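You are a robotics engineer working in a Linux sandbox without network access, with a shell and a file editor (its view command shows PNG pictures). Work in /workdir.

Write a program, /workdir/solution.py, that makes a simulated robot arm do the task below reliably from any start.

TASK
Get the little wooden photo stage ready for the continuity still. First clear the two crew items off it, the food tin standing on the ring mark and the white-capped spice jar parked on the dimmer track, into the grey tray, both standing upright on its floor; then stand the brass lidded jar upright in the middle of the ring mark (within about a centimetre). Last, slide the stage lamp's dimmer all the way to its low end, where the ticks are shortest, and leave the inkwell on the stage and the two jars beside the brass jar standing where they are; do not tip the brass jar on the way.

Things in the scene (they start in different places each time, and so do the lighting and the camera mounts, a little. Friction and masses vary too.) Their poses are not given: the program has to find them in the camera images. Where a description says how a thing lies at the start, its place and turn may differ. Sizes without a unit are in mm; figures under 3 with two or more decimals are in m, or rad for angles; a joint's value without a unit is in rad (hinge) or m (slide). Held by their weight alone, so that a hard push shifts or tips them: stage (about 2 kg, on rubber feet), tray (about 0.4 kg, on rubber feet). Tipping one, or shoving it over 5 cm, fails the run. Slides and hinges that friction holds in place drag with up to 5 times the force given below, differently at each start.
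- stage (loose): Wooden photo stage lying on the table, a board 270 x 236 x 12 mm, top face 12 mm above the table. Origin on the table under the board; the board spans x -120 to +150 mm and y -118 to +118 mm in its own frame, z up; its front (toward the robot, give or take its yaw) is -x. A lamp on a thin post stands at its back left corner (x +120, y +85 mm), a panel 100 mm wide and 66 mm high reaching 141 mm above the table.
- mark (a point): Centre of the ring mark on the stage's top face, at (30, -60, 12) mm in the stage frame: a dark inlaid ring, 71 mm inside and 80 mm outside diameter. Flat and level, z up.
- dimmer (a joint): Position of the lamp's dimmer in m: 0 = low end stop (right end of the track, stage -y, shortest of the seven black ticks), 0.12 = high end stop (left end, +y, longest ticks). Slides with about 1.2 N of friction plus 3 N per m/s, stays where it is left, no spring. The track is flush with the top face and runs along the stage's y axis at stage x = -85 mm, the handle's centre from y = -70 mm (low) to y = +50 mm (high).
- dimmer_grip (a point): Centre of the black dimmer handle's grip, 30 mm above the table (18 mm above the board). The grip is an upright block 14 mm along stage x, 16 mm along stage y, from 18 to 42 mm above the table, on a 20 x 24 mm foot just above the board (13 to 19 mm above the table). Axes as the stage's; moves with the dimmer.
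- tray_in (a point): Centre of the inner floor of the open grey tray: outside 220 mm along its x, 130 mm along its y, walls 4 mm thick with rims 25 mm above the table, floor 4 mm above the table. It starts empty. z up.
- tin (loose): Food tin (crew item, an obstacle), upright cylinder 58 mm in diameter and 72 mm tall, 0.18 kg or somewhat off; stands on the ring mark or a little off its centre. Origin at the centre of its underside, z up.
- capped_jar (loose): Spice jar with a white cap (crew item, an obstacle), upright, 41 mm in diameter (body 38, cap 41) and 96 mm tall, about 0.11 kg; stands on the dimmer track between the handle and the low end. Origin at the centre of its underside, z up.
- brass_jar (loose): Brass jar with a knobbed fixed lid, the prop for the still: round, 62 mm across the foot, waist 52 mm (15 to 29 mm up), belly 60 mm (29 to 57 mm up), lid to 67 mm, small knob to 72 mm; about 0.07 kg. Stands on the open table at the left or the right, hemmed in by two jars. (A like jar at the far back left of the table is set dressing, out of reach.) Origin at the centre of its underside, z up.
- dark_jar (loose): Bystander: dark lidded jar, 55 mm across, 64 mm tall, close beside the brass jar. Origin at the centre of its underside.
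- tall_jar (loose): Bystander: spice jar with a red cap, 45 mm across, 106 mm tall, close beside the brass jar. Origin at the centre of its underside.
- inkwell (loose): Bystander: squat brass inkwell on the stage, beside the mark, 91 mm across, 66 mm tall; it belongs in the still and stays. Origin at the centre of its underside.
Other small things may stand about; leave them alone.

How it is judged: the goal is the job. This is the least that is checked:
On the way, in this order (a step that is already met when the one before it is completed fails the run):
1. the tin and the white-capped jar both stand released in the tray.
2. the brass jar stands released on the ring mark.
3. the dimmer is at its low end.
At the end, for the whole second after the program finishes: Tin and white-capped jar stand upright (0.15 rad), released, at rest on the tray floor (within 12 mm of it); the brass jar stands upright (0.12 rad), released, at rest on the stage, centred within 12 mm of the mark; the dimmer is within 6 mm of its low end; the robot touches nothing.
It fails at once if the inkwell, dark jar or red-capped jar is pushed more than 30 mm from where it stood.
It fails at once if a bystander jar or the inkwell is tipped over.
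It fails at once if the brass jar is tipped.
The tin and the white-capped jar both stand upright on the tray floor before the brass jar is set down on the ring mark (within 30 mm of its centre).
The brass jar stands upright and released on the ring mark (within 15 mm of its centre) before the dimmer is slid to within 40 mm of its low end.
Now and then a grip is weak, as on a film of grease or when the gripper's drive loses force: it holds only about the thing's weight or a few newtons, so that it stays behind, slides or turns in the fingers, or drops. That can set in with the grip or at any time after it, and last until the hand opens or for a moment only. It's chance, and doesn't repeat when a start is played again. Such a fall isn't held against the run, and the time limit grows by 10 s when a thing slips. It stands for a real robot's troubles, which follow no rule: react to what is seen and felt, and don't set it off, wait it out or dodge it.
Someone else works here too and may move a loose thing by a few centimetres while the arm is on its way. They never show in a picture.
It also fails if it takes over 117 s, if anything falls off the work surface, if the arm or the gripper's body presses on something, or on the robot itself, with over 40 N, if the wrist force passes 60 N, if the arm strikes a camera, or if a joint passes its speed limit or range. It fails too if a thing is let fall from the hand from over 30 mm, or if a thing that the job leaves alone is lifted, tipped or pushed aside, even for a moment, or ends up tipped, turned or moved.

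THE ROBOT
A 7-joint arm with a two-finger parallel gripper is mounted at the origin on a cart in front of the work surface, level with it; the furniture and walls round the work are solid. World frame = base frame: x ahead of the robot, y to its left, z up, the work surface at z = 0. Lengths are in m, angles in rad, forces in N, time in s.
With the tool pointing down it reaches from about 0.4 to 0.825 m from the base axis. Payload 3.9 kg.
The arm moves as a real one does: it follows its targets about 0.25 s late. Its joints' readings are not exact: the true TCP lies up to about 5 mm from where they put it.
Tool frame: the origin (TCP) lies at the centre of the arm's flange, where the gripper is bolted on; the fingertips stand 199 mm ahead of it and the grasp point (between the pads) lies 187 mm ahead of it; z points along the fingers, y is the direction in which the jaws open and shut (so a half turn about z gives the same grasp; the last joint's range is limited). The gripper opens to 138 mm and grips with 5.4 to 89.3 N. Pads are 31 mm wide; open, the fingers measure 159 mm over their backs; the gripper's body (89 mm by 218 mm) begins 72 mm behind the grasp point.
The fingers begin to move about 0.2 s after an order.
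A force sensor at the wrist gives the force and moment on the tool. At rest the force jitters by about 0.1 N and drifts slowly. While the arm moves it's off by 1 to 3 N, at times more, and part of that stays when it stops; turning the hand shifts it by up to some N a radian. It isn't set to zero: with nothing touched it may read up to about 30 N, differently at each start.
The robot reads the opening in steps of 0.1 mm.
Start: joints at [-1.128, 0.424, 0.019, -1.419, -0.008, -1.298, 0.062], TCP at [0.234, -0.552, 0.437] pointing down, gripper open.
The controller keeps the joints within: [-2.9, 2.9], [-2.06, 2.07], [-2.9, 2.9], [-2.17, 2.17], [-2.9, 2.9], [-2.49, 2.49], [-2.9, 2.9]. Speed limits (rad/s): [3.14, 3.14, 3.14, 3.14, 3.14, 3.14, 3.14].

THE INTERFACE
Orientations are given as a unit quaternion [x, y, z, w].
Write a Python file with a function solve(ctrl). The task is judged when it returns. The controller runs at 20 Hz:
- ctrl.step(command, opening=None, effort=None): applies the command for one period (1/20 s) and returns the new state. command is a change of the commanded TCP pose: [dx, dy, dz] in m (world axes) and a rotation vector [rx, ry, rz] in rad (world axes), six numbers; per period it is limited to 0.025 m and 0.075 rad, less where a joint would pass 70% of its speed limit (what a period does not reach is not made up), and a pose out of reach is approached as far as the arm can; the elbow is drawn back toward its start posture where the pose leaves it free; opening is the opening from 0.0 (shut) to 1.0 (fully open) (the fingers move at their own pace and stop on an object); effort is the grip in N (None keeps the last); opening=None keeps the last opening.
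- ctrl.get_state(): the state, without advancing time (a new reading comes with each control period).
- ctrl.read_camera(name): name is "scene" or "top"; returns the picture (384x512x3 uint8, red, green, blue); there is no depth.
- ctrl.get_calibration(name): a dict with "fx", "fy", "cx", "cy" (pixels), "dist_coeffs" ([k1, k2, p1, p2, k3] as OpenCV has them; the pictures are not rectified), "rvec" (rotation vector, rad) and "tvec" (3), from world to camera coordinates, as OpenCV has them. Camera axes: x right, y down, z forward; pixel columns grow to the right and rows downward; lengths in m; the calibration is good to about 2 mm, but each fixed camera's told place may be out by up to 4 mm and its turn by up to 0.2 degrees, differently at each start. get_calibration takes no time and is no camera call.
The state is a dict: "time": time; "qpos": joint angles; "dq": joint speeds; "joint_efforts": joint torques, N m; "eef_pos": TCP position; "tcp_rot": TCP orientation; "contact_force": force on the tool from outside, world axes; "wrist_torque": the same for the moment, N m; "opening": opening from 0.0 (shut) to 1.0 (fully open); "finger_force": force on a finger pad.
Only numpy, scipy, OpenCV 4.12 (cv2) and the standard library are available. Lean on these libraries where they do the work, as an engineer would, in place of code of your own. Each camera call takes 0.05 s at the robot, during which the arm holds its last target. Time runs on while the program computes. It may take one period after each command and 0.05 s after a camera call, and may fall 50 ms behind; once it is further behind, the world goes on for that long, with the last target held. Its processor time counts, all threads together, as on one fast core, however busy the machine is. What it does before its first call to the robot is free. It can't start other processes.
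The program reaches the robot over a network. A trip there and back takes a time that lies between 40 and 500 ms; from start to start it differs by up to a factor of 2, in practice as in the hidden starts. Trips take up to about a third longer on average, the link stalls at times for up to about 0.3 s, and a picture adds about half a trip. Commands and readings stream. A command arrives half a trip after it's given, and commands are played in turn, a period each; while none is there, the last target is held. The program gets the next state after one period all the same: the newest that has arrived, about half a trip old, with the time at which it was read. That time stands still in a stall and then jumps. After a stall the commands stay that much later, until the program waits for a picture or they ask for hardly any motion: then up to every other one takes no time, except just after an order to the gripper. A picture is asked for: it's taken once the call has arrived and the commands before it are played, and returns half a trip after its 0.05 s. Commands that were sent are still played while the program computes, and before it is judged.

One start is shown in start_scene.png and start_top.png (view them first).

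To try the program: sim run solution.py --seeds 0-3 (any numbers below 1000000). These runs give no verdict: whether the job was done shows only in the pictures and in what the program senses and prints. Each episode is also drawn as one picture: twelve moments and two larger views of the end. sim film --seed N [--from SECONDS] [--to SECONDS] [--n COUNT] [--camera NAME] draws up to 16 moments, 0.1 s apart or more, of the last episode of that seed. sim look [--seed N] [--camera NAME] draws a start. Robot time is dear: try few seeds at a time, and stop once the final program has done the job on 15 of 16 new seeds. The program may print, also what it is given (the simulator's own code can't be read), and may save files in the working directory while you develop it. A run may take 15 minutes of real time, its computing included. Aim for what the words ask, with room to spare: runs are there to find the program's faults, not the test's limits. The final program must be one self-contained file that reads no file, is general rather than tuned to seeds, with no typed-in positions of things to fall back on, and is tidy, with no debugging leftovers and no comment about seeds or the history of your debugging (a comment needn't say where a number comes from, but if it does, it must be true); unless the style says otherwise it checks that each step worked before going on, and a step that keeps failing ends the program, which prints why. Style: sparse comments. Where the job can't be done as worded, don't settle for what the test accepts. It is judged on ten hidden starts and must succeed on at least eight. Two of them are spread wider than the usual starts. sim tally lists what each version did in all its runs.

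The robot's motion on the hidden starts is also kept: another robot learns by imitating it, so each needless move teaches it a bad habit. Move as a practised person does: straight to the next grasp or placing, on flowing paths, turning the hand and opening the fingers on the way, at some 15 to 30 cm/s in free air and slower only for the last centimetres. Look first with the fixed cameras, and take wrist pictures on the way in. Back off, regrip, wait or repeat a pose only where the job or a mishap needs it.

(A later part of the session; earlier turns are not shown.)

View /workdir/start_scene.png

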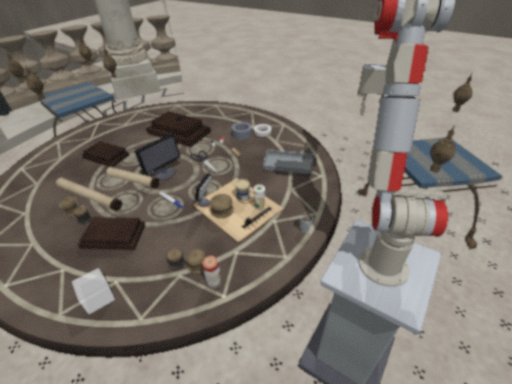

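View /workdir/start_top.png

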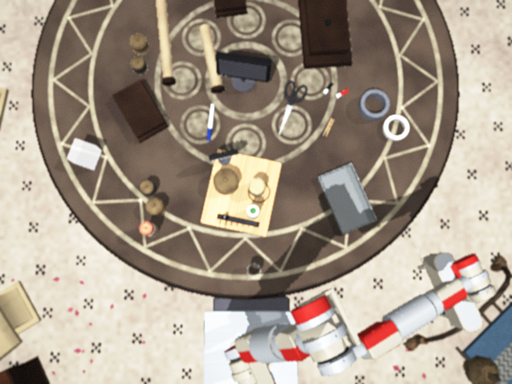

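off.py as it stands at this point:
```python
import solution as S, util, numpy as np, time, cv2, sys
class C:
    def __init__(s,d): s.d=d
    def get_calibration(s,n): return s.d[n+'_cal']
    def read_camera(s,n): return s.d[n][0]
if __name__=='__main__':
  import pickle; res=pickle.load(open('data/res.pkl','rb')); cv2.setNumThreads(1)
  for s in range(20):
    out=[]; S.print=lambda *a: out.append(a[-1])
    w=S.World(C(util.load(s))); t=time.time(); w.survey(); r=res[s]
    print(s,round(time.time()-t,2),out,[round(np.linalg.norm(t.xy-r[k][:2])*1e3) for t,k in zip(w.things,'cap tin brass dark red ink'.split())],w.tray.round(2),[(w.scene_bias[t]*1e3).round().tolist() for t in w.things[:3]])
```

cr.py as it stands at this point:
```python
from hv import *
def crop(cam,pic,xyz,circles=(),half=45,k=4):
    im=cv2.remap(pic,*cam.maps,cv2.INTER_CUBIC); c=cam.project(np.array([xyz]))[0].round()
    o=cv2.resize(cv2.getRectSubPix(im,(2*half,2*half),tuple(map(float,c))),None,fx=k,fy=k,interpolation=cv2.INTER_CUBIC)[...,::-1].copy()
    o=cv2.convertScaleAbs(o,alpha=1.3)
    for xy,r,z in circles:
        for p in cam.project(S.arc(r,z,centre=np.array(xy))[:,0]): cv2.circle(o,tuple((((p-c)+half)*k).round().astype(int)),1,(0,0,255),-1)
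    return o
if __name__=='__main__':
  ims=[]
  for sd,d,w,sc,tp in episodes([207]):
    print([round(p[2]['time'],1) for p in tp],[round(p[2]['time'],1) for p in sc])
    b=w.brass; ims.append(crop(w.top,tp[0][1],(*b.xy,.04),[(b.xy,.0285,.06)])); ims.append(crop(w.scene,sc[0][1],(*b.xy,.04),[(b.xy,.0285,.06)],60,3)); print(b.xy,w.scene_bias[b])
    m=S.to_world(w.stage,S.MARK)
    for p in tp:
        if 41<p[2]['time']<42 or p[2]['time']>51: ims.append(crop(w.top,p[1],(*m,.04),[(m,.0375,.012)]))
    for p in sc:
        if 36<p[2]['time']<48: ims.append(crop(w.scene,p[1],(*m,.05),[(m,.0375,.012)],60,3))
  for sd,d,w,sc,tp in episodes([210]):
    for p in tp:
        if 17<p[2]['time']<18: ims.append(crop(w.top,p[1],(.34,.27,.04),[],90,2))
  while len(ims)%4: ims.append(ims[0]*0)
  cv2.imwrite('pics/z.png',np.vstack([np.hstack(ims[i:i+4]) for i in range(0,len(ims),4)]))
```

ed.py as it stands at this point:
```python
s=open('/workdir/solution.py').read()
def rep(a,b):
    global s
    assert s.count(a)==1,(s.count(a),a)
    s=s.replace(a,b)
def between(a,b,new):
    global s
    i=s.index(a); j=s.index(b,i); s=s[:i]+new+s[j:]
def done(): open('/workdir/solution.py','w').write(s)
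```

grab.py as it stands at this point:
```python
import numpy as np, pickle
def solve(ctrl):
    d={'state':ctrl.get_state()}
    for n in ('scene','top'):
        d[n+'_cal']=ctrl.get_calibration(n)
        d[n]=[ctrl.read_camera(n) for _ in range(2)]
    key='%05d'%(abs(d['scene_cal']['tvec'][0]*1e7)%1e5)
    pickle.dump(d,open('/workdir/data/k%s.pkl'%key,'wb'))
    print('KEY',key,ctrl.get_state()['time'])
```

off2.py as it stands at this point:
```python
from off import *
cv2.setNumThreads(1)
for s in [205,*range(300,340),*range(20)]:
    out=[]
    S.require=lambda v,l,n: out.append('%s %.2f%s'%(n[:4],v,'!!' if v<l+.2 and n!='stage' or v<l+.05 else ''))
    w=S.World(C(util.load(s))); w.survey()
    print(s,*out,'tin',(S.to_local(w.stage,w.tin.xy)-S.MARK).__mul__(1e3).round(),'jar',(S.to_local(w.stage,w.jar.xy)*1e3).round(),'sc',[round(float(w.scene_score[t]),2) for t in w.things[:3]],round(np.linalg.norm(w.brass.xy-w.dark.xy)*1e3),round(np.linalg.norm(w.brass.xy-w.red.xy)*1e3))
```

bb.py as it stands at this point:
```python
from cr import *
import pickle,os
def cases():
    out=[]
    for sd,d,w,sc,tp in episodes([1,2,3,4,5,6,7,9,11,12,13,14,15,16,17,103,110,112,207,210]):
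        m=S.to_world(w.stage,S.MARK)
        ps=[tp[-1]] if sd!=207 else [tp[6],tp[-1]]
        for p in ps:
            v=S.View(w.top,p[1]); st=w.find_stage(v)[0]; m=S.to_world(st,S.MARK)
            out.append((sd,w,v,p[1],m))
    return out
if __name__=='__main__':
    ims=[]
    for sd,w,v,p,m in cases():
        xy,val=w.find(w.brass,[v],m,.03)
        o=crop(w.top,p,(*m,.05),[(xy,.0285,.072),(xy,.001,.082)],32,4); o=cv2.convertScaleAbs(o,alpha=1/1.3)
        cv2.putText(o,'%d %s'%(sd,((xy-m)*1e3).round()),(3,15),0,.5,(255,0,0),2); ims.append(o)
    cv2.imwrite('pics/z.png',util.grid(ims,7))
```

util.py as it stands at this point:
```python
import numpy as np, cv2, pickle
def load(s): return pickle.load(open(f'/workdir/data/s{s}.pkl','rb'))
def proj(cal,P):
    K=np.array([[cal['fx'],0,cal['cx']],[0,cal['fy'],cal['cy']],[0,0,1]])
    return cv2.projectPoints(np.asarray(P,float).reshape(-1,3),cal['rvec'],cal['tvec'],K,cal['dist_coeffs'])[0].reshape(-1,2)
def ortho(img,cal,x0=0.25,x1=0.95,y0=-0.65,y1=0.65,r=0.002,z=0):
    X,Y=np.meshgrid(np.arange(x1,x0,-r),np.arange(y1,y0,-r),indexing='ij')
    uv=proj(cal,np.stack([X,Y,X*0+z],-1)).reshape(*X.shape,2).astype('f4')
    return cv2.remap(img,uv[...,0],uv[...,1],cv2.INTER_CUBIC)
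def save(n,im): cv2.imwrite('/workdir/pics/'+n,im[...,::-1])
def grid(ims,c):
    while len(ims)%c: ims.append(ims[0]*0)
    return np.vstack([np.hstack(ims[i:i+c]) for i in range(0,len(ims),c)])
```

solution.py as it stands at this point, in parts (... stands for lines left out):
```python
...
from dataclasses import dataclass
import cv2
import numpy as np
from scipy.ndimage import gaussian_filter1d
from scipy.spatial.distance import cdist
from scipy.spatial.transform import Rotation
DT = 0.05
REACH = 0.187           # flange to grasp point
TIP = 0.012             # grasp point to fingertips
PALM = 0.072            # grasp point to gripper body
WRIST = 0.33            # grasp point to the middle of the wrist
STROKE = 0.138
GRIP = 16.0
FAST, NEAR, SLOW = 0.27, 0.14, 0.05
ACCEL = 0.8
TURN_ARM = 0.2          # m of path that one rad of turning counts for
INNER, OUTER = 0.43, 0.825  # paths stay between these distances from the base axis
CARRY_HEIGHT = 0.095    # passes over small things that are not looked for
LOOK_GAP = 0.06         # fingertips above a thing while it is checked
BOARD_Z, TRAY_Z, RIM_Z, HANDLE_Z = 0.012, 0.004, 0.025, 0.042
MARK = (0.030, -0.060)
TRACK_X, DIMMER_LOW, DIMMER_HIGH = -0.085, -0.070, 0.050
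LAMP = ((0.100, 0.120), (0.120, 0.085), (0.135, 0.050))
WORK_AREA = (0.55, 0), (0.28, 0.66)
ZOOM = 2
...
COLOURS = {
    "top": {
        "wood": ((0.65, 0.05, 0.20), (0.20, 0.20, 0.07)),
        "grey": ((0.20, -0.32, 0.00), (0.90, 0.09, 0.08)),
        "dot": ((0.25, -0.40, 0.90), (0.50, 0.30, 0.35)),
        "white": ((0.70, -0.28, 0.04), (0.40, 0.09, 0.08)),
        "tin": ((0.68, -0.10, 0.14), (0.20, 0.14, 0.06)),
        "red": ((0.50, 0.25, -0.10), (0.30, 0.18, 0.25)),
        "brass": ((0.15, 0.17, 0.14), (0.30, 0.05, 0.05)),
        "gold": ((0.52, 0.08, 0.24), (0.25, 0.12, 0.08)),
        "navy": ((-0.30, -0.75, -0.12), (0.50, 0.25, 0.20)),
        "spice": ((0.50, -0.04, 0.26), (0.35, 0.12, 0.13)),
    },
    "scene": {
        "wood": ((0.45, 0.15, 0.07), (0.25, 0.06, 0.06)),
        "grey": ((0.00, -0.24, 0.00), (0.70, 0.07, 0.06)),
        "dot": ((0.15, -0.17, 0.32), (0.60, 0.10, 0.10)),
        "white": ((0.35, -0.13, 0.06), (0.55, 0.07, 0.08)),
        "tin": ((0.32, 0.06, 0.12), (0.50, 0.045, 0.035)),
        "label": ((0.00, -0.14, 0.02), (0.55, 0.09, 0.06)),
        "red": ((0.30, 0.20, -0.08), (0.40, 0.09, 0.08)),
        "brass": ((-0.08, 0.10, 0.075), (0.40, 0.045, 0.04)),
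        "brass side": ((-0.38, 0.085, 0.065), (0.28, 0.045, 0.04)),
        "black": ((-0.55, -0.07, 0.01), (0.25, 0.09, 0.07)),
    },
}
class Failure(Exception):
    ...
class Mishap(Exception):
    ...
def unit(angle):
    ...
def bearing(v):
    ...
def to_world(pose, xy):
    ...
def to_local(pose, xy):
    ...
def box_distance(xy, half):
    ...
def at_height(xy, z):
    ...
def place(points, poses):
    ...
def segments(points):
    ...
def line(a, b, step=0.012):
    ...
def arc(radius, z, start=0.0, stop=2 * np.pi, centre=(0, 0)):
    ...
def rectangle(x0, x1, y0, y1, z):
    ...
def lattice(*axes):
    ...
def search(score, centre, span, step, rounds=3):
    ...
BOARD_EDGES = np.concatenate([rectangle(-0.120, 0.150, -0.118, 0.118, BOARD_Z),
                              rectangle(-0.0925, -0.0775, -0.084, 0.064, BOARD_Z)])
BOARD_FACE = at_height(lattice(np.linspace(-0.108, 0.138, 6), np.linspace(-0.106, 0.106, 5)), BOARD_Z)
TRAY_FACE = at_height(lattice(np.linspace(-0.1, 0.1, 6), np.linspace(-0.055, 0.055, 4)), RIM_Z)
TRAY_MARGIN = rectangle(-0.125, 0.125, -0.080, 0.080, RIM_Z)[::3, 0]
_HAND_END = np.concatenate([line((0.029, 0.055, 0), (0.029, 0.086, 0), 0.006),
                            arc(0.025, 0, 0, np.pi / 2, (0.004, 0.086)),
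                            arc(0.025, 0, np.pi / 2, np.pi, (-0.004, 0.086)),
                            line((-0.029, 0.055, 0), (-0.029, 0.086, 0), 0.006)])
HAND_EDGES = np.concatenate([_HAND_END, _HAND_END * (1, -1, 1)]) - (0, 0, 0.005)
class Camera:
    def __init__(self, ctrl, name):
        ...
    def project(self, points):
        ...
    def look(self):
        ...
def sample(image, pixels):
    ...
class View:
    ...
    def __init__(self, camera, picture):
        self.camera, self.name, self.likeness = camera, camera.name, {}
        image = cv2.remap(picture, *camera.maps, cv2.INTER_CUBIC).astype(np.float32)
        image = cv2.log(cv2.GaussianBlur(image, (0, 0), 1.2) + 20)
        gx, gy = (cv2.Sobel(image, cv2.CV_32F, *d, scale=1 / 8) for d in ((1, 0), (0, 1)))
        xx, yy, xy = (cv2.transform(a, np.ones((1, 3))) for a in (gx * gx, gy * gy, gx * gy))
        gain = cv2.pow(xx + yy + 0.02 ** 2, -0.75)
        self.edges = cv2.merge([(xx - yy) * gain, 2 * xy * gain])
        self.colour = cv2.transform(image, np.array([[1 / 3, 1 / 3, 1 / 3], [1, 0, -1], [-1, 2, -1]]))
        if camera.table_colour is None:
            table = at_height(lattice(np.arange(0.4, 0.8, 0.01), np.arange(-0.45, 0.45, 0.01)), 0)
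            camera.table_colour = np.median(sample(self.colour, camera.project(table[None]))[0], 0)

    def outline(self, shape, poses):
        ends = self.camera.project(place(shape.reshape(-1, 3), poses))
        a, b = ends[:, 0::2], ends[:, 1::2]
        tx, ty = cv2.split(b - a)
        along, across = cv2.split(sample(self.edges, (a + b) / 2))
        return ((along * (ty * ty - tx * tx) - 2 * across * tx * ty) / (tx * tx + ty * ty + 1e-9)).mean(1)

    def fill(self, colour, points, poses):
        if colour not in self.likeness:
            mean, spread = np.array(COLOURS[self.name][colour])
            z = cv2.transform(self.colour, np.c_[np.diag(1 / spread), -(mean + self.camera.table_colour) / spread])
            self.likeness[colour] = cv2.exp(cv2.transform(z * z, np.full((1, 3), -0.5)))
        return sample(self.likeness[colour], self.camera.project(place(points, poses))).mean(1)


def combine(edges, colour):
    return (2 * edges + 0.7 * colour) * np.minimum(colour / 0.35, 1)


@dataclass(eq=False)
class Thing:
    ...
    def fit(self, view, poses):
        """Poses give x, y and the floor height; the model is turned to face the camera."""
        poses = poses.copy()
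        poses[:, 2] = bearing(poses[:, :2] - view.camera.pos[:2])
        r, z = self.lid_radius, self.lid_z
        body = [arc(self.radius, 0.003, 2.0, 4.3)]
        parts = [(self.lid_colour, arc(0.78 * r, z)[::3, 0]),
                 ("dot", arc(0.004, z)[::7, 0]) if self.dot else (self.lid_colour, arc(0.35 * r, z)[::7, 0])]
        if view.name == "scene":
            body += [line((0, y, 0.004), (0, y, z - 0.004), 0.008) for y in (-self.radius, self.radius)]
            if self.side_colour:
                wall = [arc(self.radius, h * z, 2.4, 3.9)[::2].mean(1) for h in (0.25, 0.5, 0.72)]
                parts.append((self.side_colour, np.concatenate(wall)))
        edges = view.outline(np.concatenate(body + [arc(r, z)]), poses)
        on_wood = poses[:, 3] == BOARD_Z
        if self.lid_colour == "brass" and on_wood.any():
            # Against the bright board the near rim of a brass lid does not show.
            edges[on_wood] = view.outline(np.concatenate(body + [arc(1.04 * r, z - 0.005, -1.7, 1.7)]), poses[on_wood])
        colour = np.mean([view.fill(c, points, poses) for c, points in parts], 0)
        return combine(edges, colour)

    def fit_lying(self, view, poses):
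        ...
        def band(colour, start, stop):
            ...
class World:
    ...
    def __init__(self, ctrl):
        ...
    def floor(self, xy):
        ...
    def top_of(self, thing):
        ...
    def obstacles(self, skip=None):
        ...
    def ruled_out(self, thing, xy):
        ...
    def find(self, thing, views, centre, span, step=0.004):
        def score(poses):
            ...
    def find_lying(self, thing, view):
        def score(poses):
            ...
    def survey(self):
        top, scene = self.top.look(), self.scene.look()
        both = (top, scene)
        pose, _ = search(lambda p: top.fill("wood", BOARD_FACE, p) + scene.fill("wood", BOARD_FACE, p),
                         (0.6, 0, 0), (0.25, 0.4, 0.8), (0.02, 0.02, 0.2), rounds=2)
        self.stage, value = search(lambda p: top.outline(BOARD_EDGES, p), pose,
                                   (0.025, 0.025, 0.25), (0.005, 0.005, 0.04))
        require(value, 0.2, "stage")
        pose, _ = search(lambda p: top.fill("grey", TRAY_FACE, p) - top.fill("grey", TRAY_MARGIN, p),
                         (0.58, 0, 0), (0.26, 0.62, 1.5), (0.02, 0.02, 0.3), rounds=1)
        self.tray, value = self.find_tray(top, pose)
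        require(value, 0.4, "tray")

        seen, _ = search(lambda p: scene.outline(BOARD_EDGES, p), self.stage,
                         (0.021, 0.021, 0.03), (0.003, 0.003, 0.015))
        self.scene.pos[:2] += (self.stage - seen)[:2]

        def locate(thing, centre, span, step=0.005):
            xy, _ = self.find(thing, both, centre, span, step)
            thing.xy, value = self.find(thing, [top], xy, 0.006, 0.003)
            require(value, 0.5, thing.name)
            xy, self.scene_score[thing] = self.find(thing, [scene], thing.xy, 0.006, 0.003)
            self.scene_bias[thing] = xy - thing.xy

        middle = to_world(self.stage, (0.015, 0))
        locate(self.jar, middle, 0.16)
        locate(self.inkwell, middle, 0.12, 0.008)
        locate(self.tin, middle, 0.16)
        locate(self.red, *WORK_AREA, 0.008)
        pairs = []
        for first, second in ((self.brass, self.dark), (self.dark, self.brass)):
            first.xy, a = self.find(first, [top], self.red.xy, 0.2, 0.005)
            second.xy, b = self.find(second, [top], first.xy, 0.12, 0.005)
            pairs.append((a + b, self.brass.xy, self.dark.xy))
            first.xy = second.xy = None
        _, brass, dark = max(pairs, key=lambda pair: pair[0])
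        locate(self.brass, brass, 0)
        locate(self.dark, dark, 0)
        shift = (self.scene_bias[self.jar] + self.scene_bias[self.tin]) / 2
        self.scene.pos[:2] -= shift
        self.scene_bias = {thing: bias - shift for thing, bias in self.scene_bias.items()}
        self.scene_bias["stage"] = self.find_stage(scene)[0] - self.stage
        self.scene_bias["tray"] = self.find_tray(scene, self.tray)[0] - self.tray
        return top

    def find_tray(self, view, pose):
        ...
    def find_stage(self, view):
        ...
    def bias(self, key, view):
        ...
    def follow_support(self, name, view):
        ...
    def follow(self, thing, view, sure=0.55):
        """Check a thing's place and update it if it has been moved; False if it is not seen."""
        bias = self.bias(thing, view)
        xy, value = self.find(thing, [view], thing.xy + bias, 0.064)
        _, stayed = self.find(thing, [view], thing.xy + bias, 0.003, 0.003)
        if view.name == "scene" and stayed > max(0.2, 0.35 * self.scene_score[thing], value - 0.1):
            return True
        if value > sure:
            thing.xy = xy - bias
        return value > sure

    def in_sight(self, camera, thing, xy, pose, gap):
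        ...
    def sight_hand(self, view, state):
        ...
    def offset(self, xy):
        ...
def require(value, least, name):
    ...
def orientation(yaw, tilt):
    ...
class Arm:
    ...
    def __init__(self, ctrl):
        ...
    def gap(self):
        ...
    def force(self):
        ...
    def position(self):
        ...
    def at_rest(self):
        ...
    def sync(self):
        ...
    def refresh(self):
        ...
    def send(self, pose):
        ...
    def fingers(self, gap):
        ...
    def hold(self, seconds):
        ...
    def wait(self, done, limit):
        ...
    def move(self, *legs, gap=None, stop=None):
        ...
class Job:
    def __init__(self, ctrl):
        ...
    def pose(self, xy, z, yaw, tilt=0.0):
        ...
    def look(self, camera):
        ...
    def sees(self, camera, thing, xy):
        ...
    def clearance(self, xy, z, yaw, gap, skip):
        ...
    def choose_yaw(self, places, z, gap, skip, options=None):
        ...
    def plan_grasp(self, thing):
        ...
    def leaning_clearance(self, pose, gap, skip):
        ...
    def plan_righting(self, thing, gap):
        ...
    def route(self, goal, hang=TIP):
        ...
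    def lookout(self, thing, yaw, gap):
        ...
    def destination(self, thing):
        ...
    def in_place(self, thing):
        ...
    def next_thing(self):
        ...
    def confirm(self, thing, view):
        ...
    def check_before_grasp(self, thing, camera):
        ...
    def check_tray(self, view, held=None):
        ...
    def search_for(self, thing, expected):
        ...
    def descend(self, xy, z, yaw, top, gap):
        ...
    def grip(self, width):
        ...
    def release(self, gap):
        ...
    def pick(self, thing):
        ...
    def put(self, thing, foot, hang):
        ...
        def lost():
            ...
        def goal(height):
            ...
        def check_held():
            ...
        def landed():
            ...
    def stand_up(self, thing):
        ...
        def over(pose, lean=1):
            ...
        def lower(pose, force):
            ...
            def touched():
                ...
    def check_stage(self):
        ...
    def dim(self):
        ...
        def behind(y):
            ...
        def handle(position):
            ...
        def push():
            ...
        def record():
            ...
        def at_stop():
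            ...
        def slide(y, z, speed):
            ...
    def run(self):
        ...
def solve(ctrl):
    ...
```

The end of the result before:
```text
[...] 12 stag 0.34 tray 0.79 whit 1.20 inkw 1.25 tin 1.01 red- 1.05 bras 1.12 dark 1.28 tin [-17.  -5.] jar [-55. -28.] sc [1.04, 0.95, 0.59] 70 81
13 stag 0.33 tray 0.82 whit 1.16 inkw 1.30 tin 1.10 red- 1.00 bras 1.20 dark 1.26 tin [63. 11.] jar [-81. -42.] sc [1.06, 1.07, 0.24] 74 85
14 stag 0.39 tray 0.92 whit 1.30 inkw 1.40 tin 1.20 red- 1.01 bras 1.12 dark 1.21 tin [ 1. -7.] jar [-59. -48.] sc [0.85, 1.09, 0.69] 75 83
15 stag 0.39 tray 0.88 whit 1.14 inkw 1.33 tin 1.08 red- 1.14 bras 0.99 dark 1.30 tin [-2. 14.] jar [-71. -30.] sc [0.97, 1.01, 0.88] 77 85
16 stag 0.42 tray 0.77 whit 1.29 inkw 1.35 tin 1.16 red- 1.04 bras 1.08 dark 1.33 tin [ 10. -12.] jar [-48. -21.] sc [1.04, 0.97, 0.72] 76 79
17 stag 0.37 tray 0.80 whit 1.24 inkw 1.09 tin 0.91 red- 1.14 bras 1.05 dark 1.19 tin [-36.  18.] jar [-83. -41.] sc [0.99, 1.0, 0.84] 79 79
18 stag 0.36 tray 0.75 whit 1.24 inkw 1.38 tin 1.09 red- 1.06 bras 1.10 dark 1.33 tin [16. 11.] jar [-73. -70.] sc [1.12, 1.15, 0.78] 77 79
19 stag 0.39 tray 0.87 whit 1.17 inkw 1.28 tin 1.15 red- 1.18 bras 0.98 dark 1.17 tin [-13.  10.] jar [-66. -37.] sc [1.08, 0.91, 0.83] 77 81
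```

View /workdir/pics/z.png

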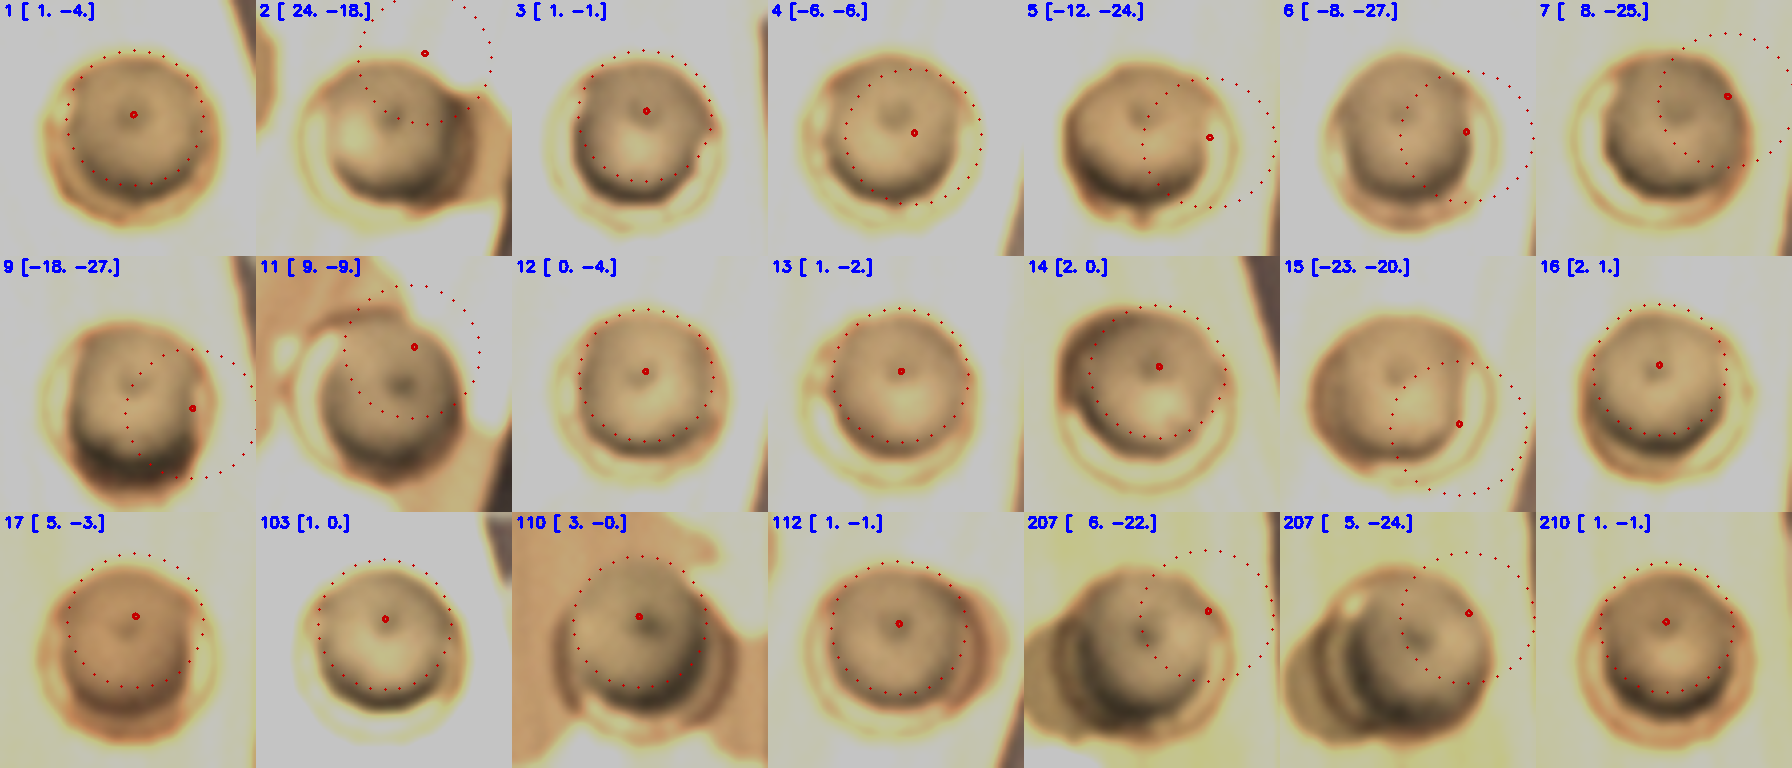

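```bash
cd /workdir && sed -i 's/        m=S.to_world(w.stage,S.MARK)$/        w.tin.xy=w.jar.xy=None/' bb.py && cat > bv.py <<'EOF'
from bb import *
C_=cases()
def bright(v,pts,p): return S.sample(v.colour,v.camera.project(S.place(pts,p)))[...,0].mean(1)
def face(v,p):
    p=p.copy(); p[:,2]=S.bearing(p[:,:2]-v.camera.pos[:2]); p[:,3]=.012; return p
def base(w,v,p): return w.brass.fit(v,face(v,p))
def knob(w,v,p):
    p=face(v,p); return bright(v,S.arc(.011,.067)[::2,0],p)-bright(v,S.arc(.003,.069)[::4,0],p)
def knobmin(w,v,p):
    p=face(v,p); ring=S.sample(v.colour,v.camera.project(S.place(S.arc(.011,.067)[::2,0],p)))[...,0]
    return np.quantile(ring,.25,axis=1)-bright(v,S.arc(.002,.069)[::4,0],p)
def kedge(w,v,p): return v.outline(S.arc(.006,.068),face(v,p))
V=dict(base=base,b_k2=lambda *a:base(*a)+2*knob(*a),b_k4=lambda *a:base(*a)+4*knob(*a),b_km=lambda *a:base(*a)+4*knobmin(*a),b_ke=lambda *a:base(*a)+.7*kedge(*a),b_ke2=lambda *a:base(*a)+1.5*kedge(*a))
print(list(V))
R=[]
for sd,w,v,p,m in C_:
    r=[S.search(lambda q:f(w,v,q),(*m,0),(.03,.03,0),(.003,.003,1))[0][:2]-m for f in V.values()]; R.append(r)
    print('%4d'%sd,*['%5.1f%5.1f |'%tuple(x*1e3) for x in r])
R=np.array(R)*1e3; print(R.mean(0).round(1).tolist(),R.std(0).round(1).tolist())
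EOF
python3 bv.py; cat > sv.py <<'EOF'
from off import *
from cr import crop
S.require=lambda *a:0
ims=[]
for s in (205,307,327):
    d=util.load(s); w=S.World(C(d)); w.survey()
    o=crop(w.top,d['top'][0],(*w.stage[:2],0),[(w.tin.xy,.027,.084)]+[(p,.001,.012) for p in S.to_world(w.stage,S.BOARD_EDGES[::2,0,:2])],130,2); ims.append(cv2.convertScaleAbs(o,alpha=1/1.3))
    v=S.View(w.top,d['top'][0]); print((np.median(S.sample(v.colour,w.top.project(S.place(S.arc(.02,.084)[:,0],[[*w.tin.xy,0,0]])))[0],0)-w.top.table_colour).round(2), v.outline(S.arc(.027,.084),np.array([[*w.tin.xy,0,0]])))
cv2.imwrite('pics/z.png',np.hstack(ims))
EOF
python3 sv.py
```

View /workdir/pics/z.png

```text
['base', 'b_k2', 'b_k4', 'b_km', 'b_ke', 'b_ke2']
   1   0.7 -4.3 |   0.7 -3.7 |   0.3 -3.7 |   0.3 -3.3 |   0.7 -3.3 |   0.3 -3.0 |
   2  -0.3 -3.3 |  -3.0 -4.3 |  -0.3-30.3 |  -2.7 -4.7 |  -2.7 -4.7 |  -2.7 -4.7 |
   3   0.7 -0.7 |   0.0 -0.3 | -32.3 15.0 | -30.7 17.3 |   0.7 -0.7 |   1.0 -0.7 |
   4   1.7  1.0 |   1.7  1.0 |   1.3  1.0 |   1.3  0.3 |   1.7  1.0 |   1.7  1.0 |
   5  -2.0  5.3 |  -2.0  5.0 | -30.0 25.0 |  -2.0  5.3 |  -2.0  5.0 |  -1.7  5.0 |
   6   1.7  0.7 |   1.0  1.0 |   0.7  1.0 |   0.7  1.3 |   1.0  1.0 |   0.7  1.0 |
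   7   1.3 -4.3 |   1.0 -4.3 | -23.0 15.3 |   1.0 -4.3 |   1.3 -4.3 |   1.3 -4.3 |
   9  -7.0 -4.0 |  -7.7 -3.3 |  -7.7 -2.7 |  -8.0 -2.7 |  -7.7 -3.3 |  -7.7 -2.3 |
  11  -7.7 -2.3 |  -7.3 -3.3 |  -7.0 -3.7 |  -7.0 -4.0 |  -7.3 -3.7 |  -7.3 -4.0 |
  12   0.0 -4.0 |  -0.7 -3.7 |  -1.0 -3.7 |  -1.0 -4.3 |  -0.3 -3.3 |  -0.7 -3.3 |
  13   0.7 -1.7 |   1.0 -1.7 |   1.0 -1.7 |   0.7 -1.3 |   1.3 -1.7 |   1.7 -1.7 |
  14   1.7  0.0 |   2.3  1.7 |   1.7  2.0 |   2.7  2.0 |   3.0  2.3 |   3.0  2.3 |
  15  -1.3  6.0 |  -1.3  5.3 |  -1.3  5.0 |  -1.7  6.0 |  -0.7  5.3 |  -0.7  5.3 |
  16   1.7  1.3 |   1.0  1.7 |   0.7  2.0 |  -0.3  3.0 |   1.0  2.0 |   0.7  2.7 |
  17   1.3  1.0 |   1.0  0.7 |   0.7  0.7 |   0.3  0.7 |   1.0  0.7 |   0.7  0.0 |
 103   1.3  0.0 |   0.7 -0.7 |   0.3 -1.0 |   0.0 -1.0 |   1.3 -0.7 |   1.0 -1.0 |
 110   3.3 -0.3 |   1.0 -2.0 |   0.7 -2.7 |   1.0 -3.0 |   2.0 -2.0 |   1.0 -3.0 |
 112   1.3 -0.7 |   1.0 -0.3 |   0.7 -0.3 |   1.0 -1.0 |   1.0 -0.7 |   1.0 -0.7 |
 207  -4.7 11.7 |  -1.3  4.0 |  -2.7  4.3 |  -3.7  5.3 |  -2.0  5.3 |  -3.3  5.7 |
 207  -5.0 -5.3 |  -5.7 -4.3 |  -6.0 -3.7 |  -9.3 24.0 |  -5.3 -4.0 |  -5.7 -3.3 |
 210   1.0 -1.0 |   0.3 -1.3 | -28.7 13.3 |   0.0 -1.3 |   1.0 -1.0 |   1.0 -1.0 |
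[[-0.5, -0.2], [-0.8, -0.6], [-6.3, 1.5], [-2.7, 1.6], [-0.5, -0.5], [-0.7, -0.5]] [[3.0, 3.9], [2.8, 3.0], [11.2, 10.4], [7.0, 7.0], [2.9, 3.1], [2.9, 3.1]]
[0.45 0.1  0.19] [0.18022732]
[0.51 0.08 0.18] [0.16695856]
[ 0.72 -0.11  0.14] [0.29861027]
```

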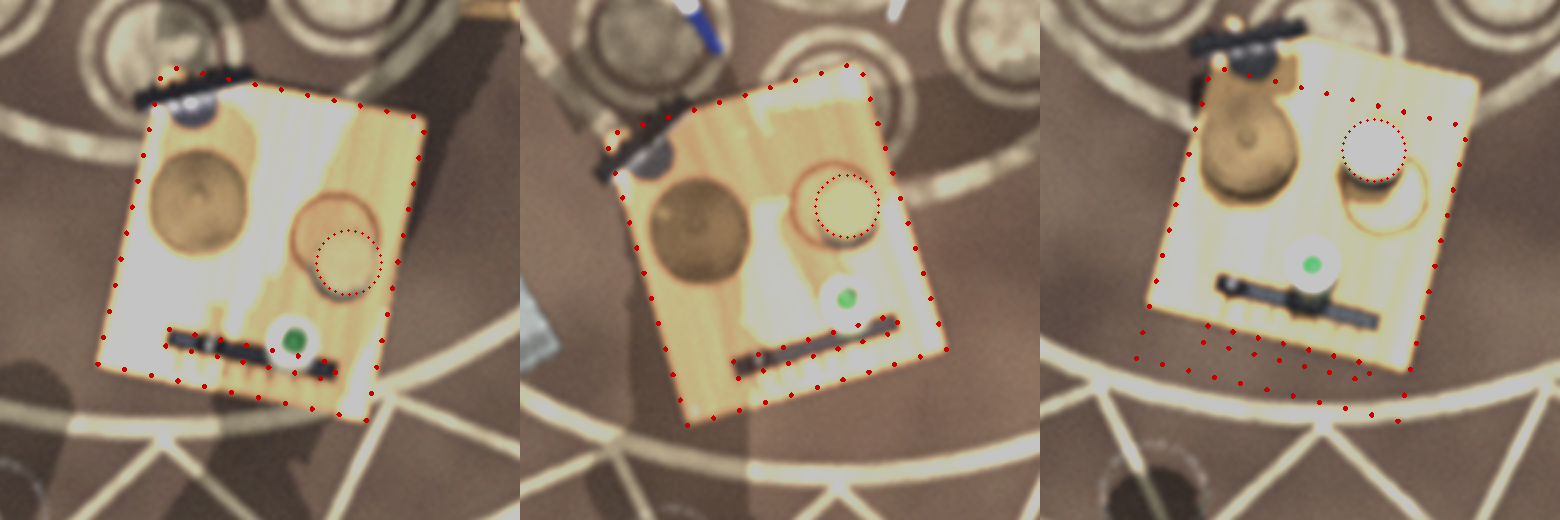

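```bash
cd /workdir && python3 - <<'EOF'
from ed import *
rep('''        "red": ((0.50, 0.25, -0.10), (0.30, 0.18, 0.25)),
''','''        "tin in shadow": ((0.40, 0.08, 0.19), (0.25, 0.06, 0.04)),
        "red": ((0.50, 0.25, -0.10), (0.30, 0.18, 0.25)),
''')
between('    def fill(self','def combine','''    def likeness(self, colour):
        if colour not in self.cache:
            mean, spread = np.array(COLOURS[self.name][colour])
            z = cv2.transform(self.colour, np.c_[np.diag(1 / spread), -(mean + self.camera.table_colour) / spread])
            self.cache[colour] = cv2.exp(cv2.transform(z * z, np.full((1, 3), -0.5)))
            if colour + " in shadow" in COLOURS[self.name]:
                self.cache[colour] = np.maximum(self.cache[colour], 0.6 * self.likeness(colour + " in shadow"))
        return self.cache[colour]

    def fill(self, colour, points, poses):
        return sample(self.likeness(colour), self.camera.project(place(points, poses))).mean(1)


''')
rep('self.camera, self.name, self.likeness = camera','self.camera, self.name, self.cache = camera')
rep('''            # Against the bright board the near rim of a brass lid does not show.
            edges[on_wood] = view.outline(np.concatenate(body + [arc(1.04 * r, z - 0.005, -1.7, 1.7)]), poses[on_wood])
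''','''            # On the bright board a brass lid's near rim does not show and its shadow looks like brass; the knob helps.
            edges[on_wood] = view.outline(np.concatenate(body + [arc(1.04 * r, z - 0.005, -1.7, 1.7)]), poses[on_wood])
            if view.name == "top":
                edges[on_wood] += 0.4 * view.outline(arc(0.006, self.height - 0.004), poses[on_wood])
''')
rep('''(0.025, 0.025, 0.25), (0.005, 0.005, 0.04))
        require(value, 0.2, "stage")''','''(0.08, 0.08, 0.28), (0.005, 0.005, 0.04))
        require(value, 0.25, "stage")''')
rep('''            require(value, 0.5, thing.name)
            xy, self.scene_score[thing] = self.find(thing, [scene], thing.xy, 0.006, 0.003)
''','''            xy, self.scene_score[thing] = self.find(thing, [scene], thing.xy, 0.006, 0.003)
            require(max(value, self.scene_score[thing]), 0.5, thing.name)
''')
rep('''        if value > sure:
            thing.xy = xy - bias
''','''        if view.name == "top" and np.linalg.norm(xy - thing.xy) > 0.016:
            sure = 0.95
        if value > sure:
            thing.xy = xy - bias
''')
done()
EOF
sim run grab.py --seeds 340-379 > g.log; python3 - <<'P'
import re,os
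for s,k in re.findall(r'seed (\d+):.*?KEY (\d+)',open('/workdir/g.log').read(),re.S):
    os.rename(f'/workdir/data/k{k}.pkl',f'/workdir/data/s{s}.pkl')
P
cat > off2.py <<'EOF'
from off import *
import v7
cv2.setNumThreads(1); v7.require=S.require=lambda *a:0
sr=S.search; calls=[]
def srch(*a,**k):
    r=sr(*a,**k); calls.append(r); return r
S.search=srch
for s in [205,*range(300,380),*range(20)]:
    calls.clear(); d=util.load(s)
    w=S.World(C(d)); t=time.time(); top=w.survey(); t=time.time()-t
    co=(calls[0][0]-w.stage); sv=calls[1][1]; tv=calls[3][1]; tco=calls[2][0]-w.tray
    o=v7.World(C(d)); o.survey()
    vals=[round(float(w.find(x,[top],x.xy,.001,.001)[1]),2) for x in w.things]
    diff=[round(np.linalg.norm(a.xy-b.xy)*1e3) for a,b in zip(w.things,o.things)]
    b=[round(np.linalg.norm(w.scene_bias[x])*1e3) for x in w.things[:2]]
    if abs(co[:2]).max()>.022 or abs(co[2])>.2 or sv<.33 or tv<.7 or abs(tco[:2]).max()>.04 or min(vals)<.85 or max(diff)>2 or max(b)>3:
        print(s,round(t,2),'coarse',co.round(3),round(float(sv),2),'tray',tco.round(2),round(float(tv),2),vals,diff,b,round(np.linalg.norm(w.brass.xy-w.dark.xy)*1e3))
EOF
python3 off2.py
```

```text
205 0.47 coarse [-0.006  0.005  0.018] 0.4 tray [ 0.01 -0.01  0.04] 0.87 [1.07, 0.81, 0.94, 1.17, 1.22, 1.28] [0, 2, 0, 0, 0, 2] [3, 3] 78
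307 0.49 coarse [-0.009  0.009 -0.013] 0.39 tray [ 0.01 -0.    0.06] 0.72 [1.18, 0.77, 0.86, 1.16, 1.11, 1.19] [0, 3, 0, 0, 0, 1] [1, 1] 74
311 0.52 coarse [-0.005  0.003 -0.004] 0.39 tray [ 0.   -0.    0.07] 0.71 [1.19, 1.02, 1.1, 1.22, 1.25, 1.34] [0, 0, 0, 0, 0, 5] [1, 1] 71
318 0.54 coarse [-0.003 -0.007  0.009] 0.33 tray [0.   0.   0.02] 0.86 [1.01, 0.85, 1.08, 1.28, 1.08, 1.32] [0, 0, 0, 0, 0, 3] [1, 1] 74
323 0.51 coarse [-0.006  0.008  0.031] 0.41 tray [ 0.01 -0.01  0.18] 0.88 [1.25, 1.0, 1.14, 1.31, 1.03, 1.35] [0, 0, 0, 0, 0, 3] [1, 1] 74
325 0.58 coarse [-0.007  0.005  0.04 ] 0.39 tray [-0.   -0.01 -0.12] 0.89 [1.11, 1.02, 1.05, 1.3, 1.27, 1.19] [0, 1, 0, 0, 0, 3] [2, 2] 75
327 0.5 coarse [-0.05   0.019 -0.018] 0.42 tray [-0.01  0.01  0.03] 0.87 [1.25, 1.17, 1.18, 1.36, 1.32, 1.35] [0, 1, 0, 0, 0, 0] [1, 1] 78
336 0.51 coarse [ 0.003 -0.004  0.049] 0.39 tray [ 0.   -0.01  0.14] 0.89 [1.08, 1.13, 1.13, 1.3, 1.14, 1.32] [0, 0, 0, 0, 0, 3] [3, 3] 73
342 0.49 coarse [-0.048  0.013  0.067] 0.41 tray [ 0.   -0.   -0.14] 0.92 [1.23, 1.11, 1.07, 1.38, 1.14, 1.31] [0, 12, 0, 0, 7, 1] [1, 1] 76
350 0.5 coarse [-0.053 -0.004  0.018] 0.34 tray [-0.    0.01 -0.11] 0.81 [1.23, 1.09, 1.13, 1.27, 1.15, 1.39] [0, 0, 0, 0, 0, 0] [2, 2] 71
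354 0.47 coarse [ 0.001 -0.004 -0.058] 0.39 tray [ 0.01 -0.    0.03] 0.89 [1.14, 0.95, 0.98, 1.15, 1.12, 1.13] [0, 0, 0, 0, 0, 4] [1, 1] 75
356 0.46 coarse [-0.006  0.005  0.022] 0.44 tray [-0.01 -0.    0.05] 0.92 [1.21, 1.13, 1.12, 1.25, 1.24, 1.36] [0, 0, 0, 0, 0, 3] [1, 1] 74
358 0.47 coarse [-0.005  0.002 -0.049] 0.36 tray [ 0.01  0.   -0.1 ] 0.82 [1.24, 0.87, 0.53, 0.9, 1.35, 1.01] [0, 0, 0, 0, 0, 2] [1, 1] 78
359 0.49 coarse [-0.002  0.    -0.053] 0.38 tray [0.01 0.01 0.12] 0.82 [1.15, 0.8, 1.13, 1.13, 1.25, 1.16] [0, 1, 0, 0, 0, 2] [2, 2] 69
369 0.51 coarse [-0.008 -0.003 -0.009] 0.32 tray [ 0.01  0.01 -0.12] 0.87 [1.18, 0.97, 1.19, 1.26, 1.26, 1.27] [0, 0, 0, 0, 0, 1] [2, 2] 71
378 0.56 coarse [ 0.003  0.    -0.053] 0.39 tray [ 0.   -0.01  0.13] 0.84 [1.15, 0.94, 0.98, 1.15, 1.27, 1.29] [0, 0, 0, 0, 0, 4] [1, 1] 70
2 0.5 coarse [-0.002  0.011  0.027] 0.39 tray [-0.01 -0.    0.11] 0.82 [1.33, 1.22, 1.22, 1.3, 1.13, 1.32] [0, 0, 0, 0, 0, 4] [2, 2] 75
11 0.55 coarse [-0.007  0.008  0.   ] 0.42 tray [ 0.01  0.01 -0.01] 0.93 [1.22, 1.06, 1.1, 1.29, 1.08, 1.4] [0, 0, 0, 0, 0, 3] [2, 2] 74
19 0.59 coarse [-0.007  0.    -0.022] 0.39 tray [ 0.01 -0.   -0.07] 0.87 [1.17, 1.15, 0.98, 1.17, 1.18, 1.33] [0, 0, 0, 0, 0, 4] [2, 2] 77
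```

```bash
cd /workdir && cat > sv.py <<'EOF'
from off import *
from cr import crop
S.require=lambda *a:0
ims=[]
for s in (342,358,350,359):
    d=util.load(s); w=S.World(C(d)); w.survey()
    cs=[(t.xy,t.lid_radius,w.floor(t.xy)+t.lid_z) for t in w.things]
    for c in (w.stage[:2],w.brass.xy):
        o=crop(w.top,d['top'][0],(*c,0),cs+[(p,.001,.012) for p in S.to_world(w.stage,S.BOARD_EDGES[::2,0,:2])],115,2); ims.append(cv2.convertScaleAbs(o,alpha=1/1.3))
    v=S.View(w.top,d['top'][0]); print(s,(np.median(S.sample(v.colour,w.top.project(S.place(S.arc(.02,.06)[:,0],[[*w.brass.xy,0,0]])))[0],0)-w.top.table_colour).round(2),[round(float(x),2) for x in w.scene_score.values()],
      [(np.median(S.sample(u.colour,u.camera.project(S.place(S.BOARD_FACE,[[*w.stage,0]])))[0],0)-u.camera.table_colour).round(2) for u in (v,w.scene.look())])
cv2.imwrite('pics/z.png',util.grid(ims,4))
EOF
python3 sv.py
```

View /workdir/pics/z.png

```text
342 [0.2  0.17 0.15] [1.04, 0.95, 1.03, 0.8, 0.67, 0.73] [array([ 0.71, -0.07,  0.17], dtype=float32), array([0.5 , 0.11, 0.08], dtype=float32)]
358 [-0.21  0.13  0.1 ] [1.03, 0.96, 0.91, 1.09, 0.47, 0.66] [array([ 0.63, -0.01,  0.22], dtype=float32), array([0.42, 0.12, 0.07], dtype=float32)]
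350 [0.19 0.17 0.14] [1.1, 1.02, 1.04, 1.02, 0.78, 0.77] [array([ 0.62, -0.03,  0.19], dtype=float32), array([0.38, 0.14, 0.1 ], dtype=float32)]
359 [0.18 0.17 0.14] [1.0, 0.95, 0.95, 1.15, 0.66, 0.99] [array([0.61, 0.1 , 0.17], dtype=float32), array([0.38, 0.16, 0.09], dtype=float32)]
```

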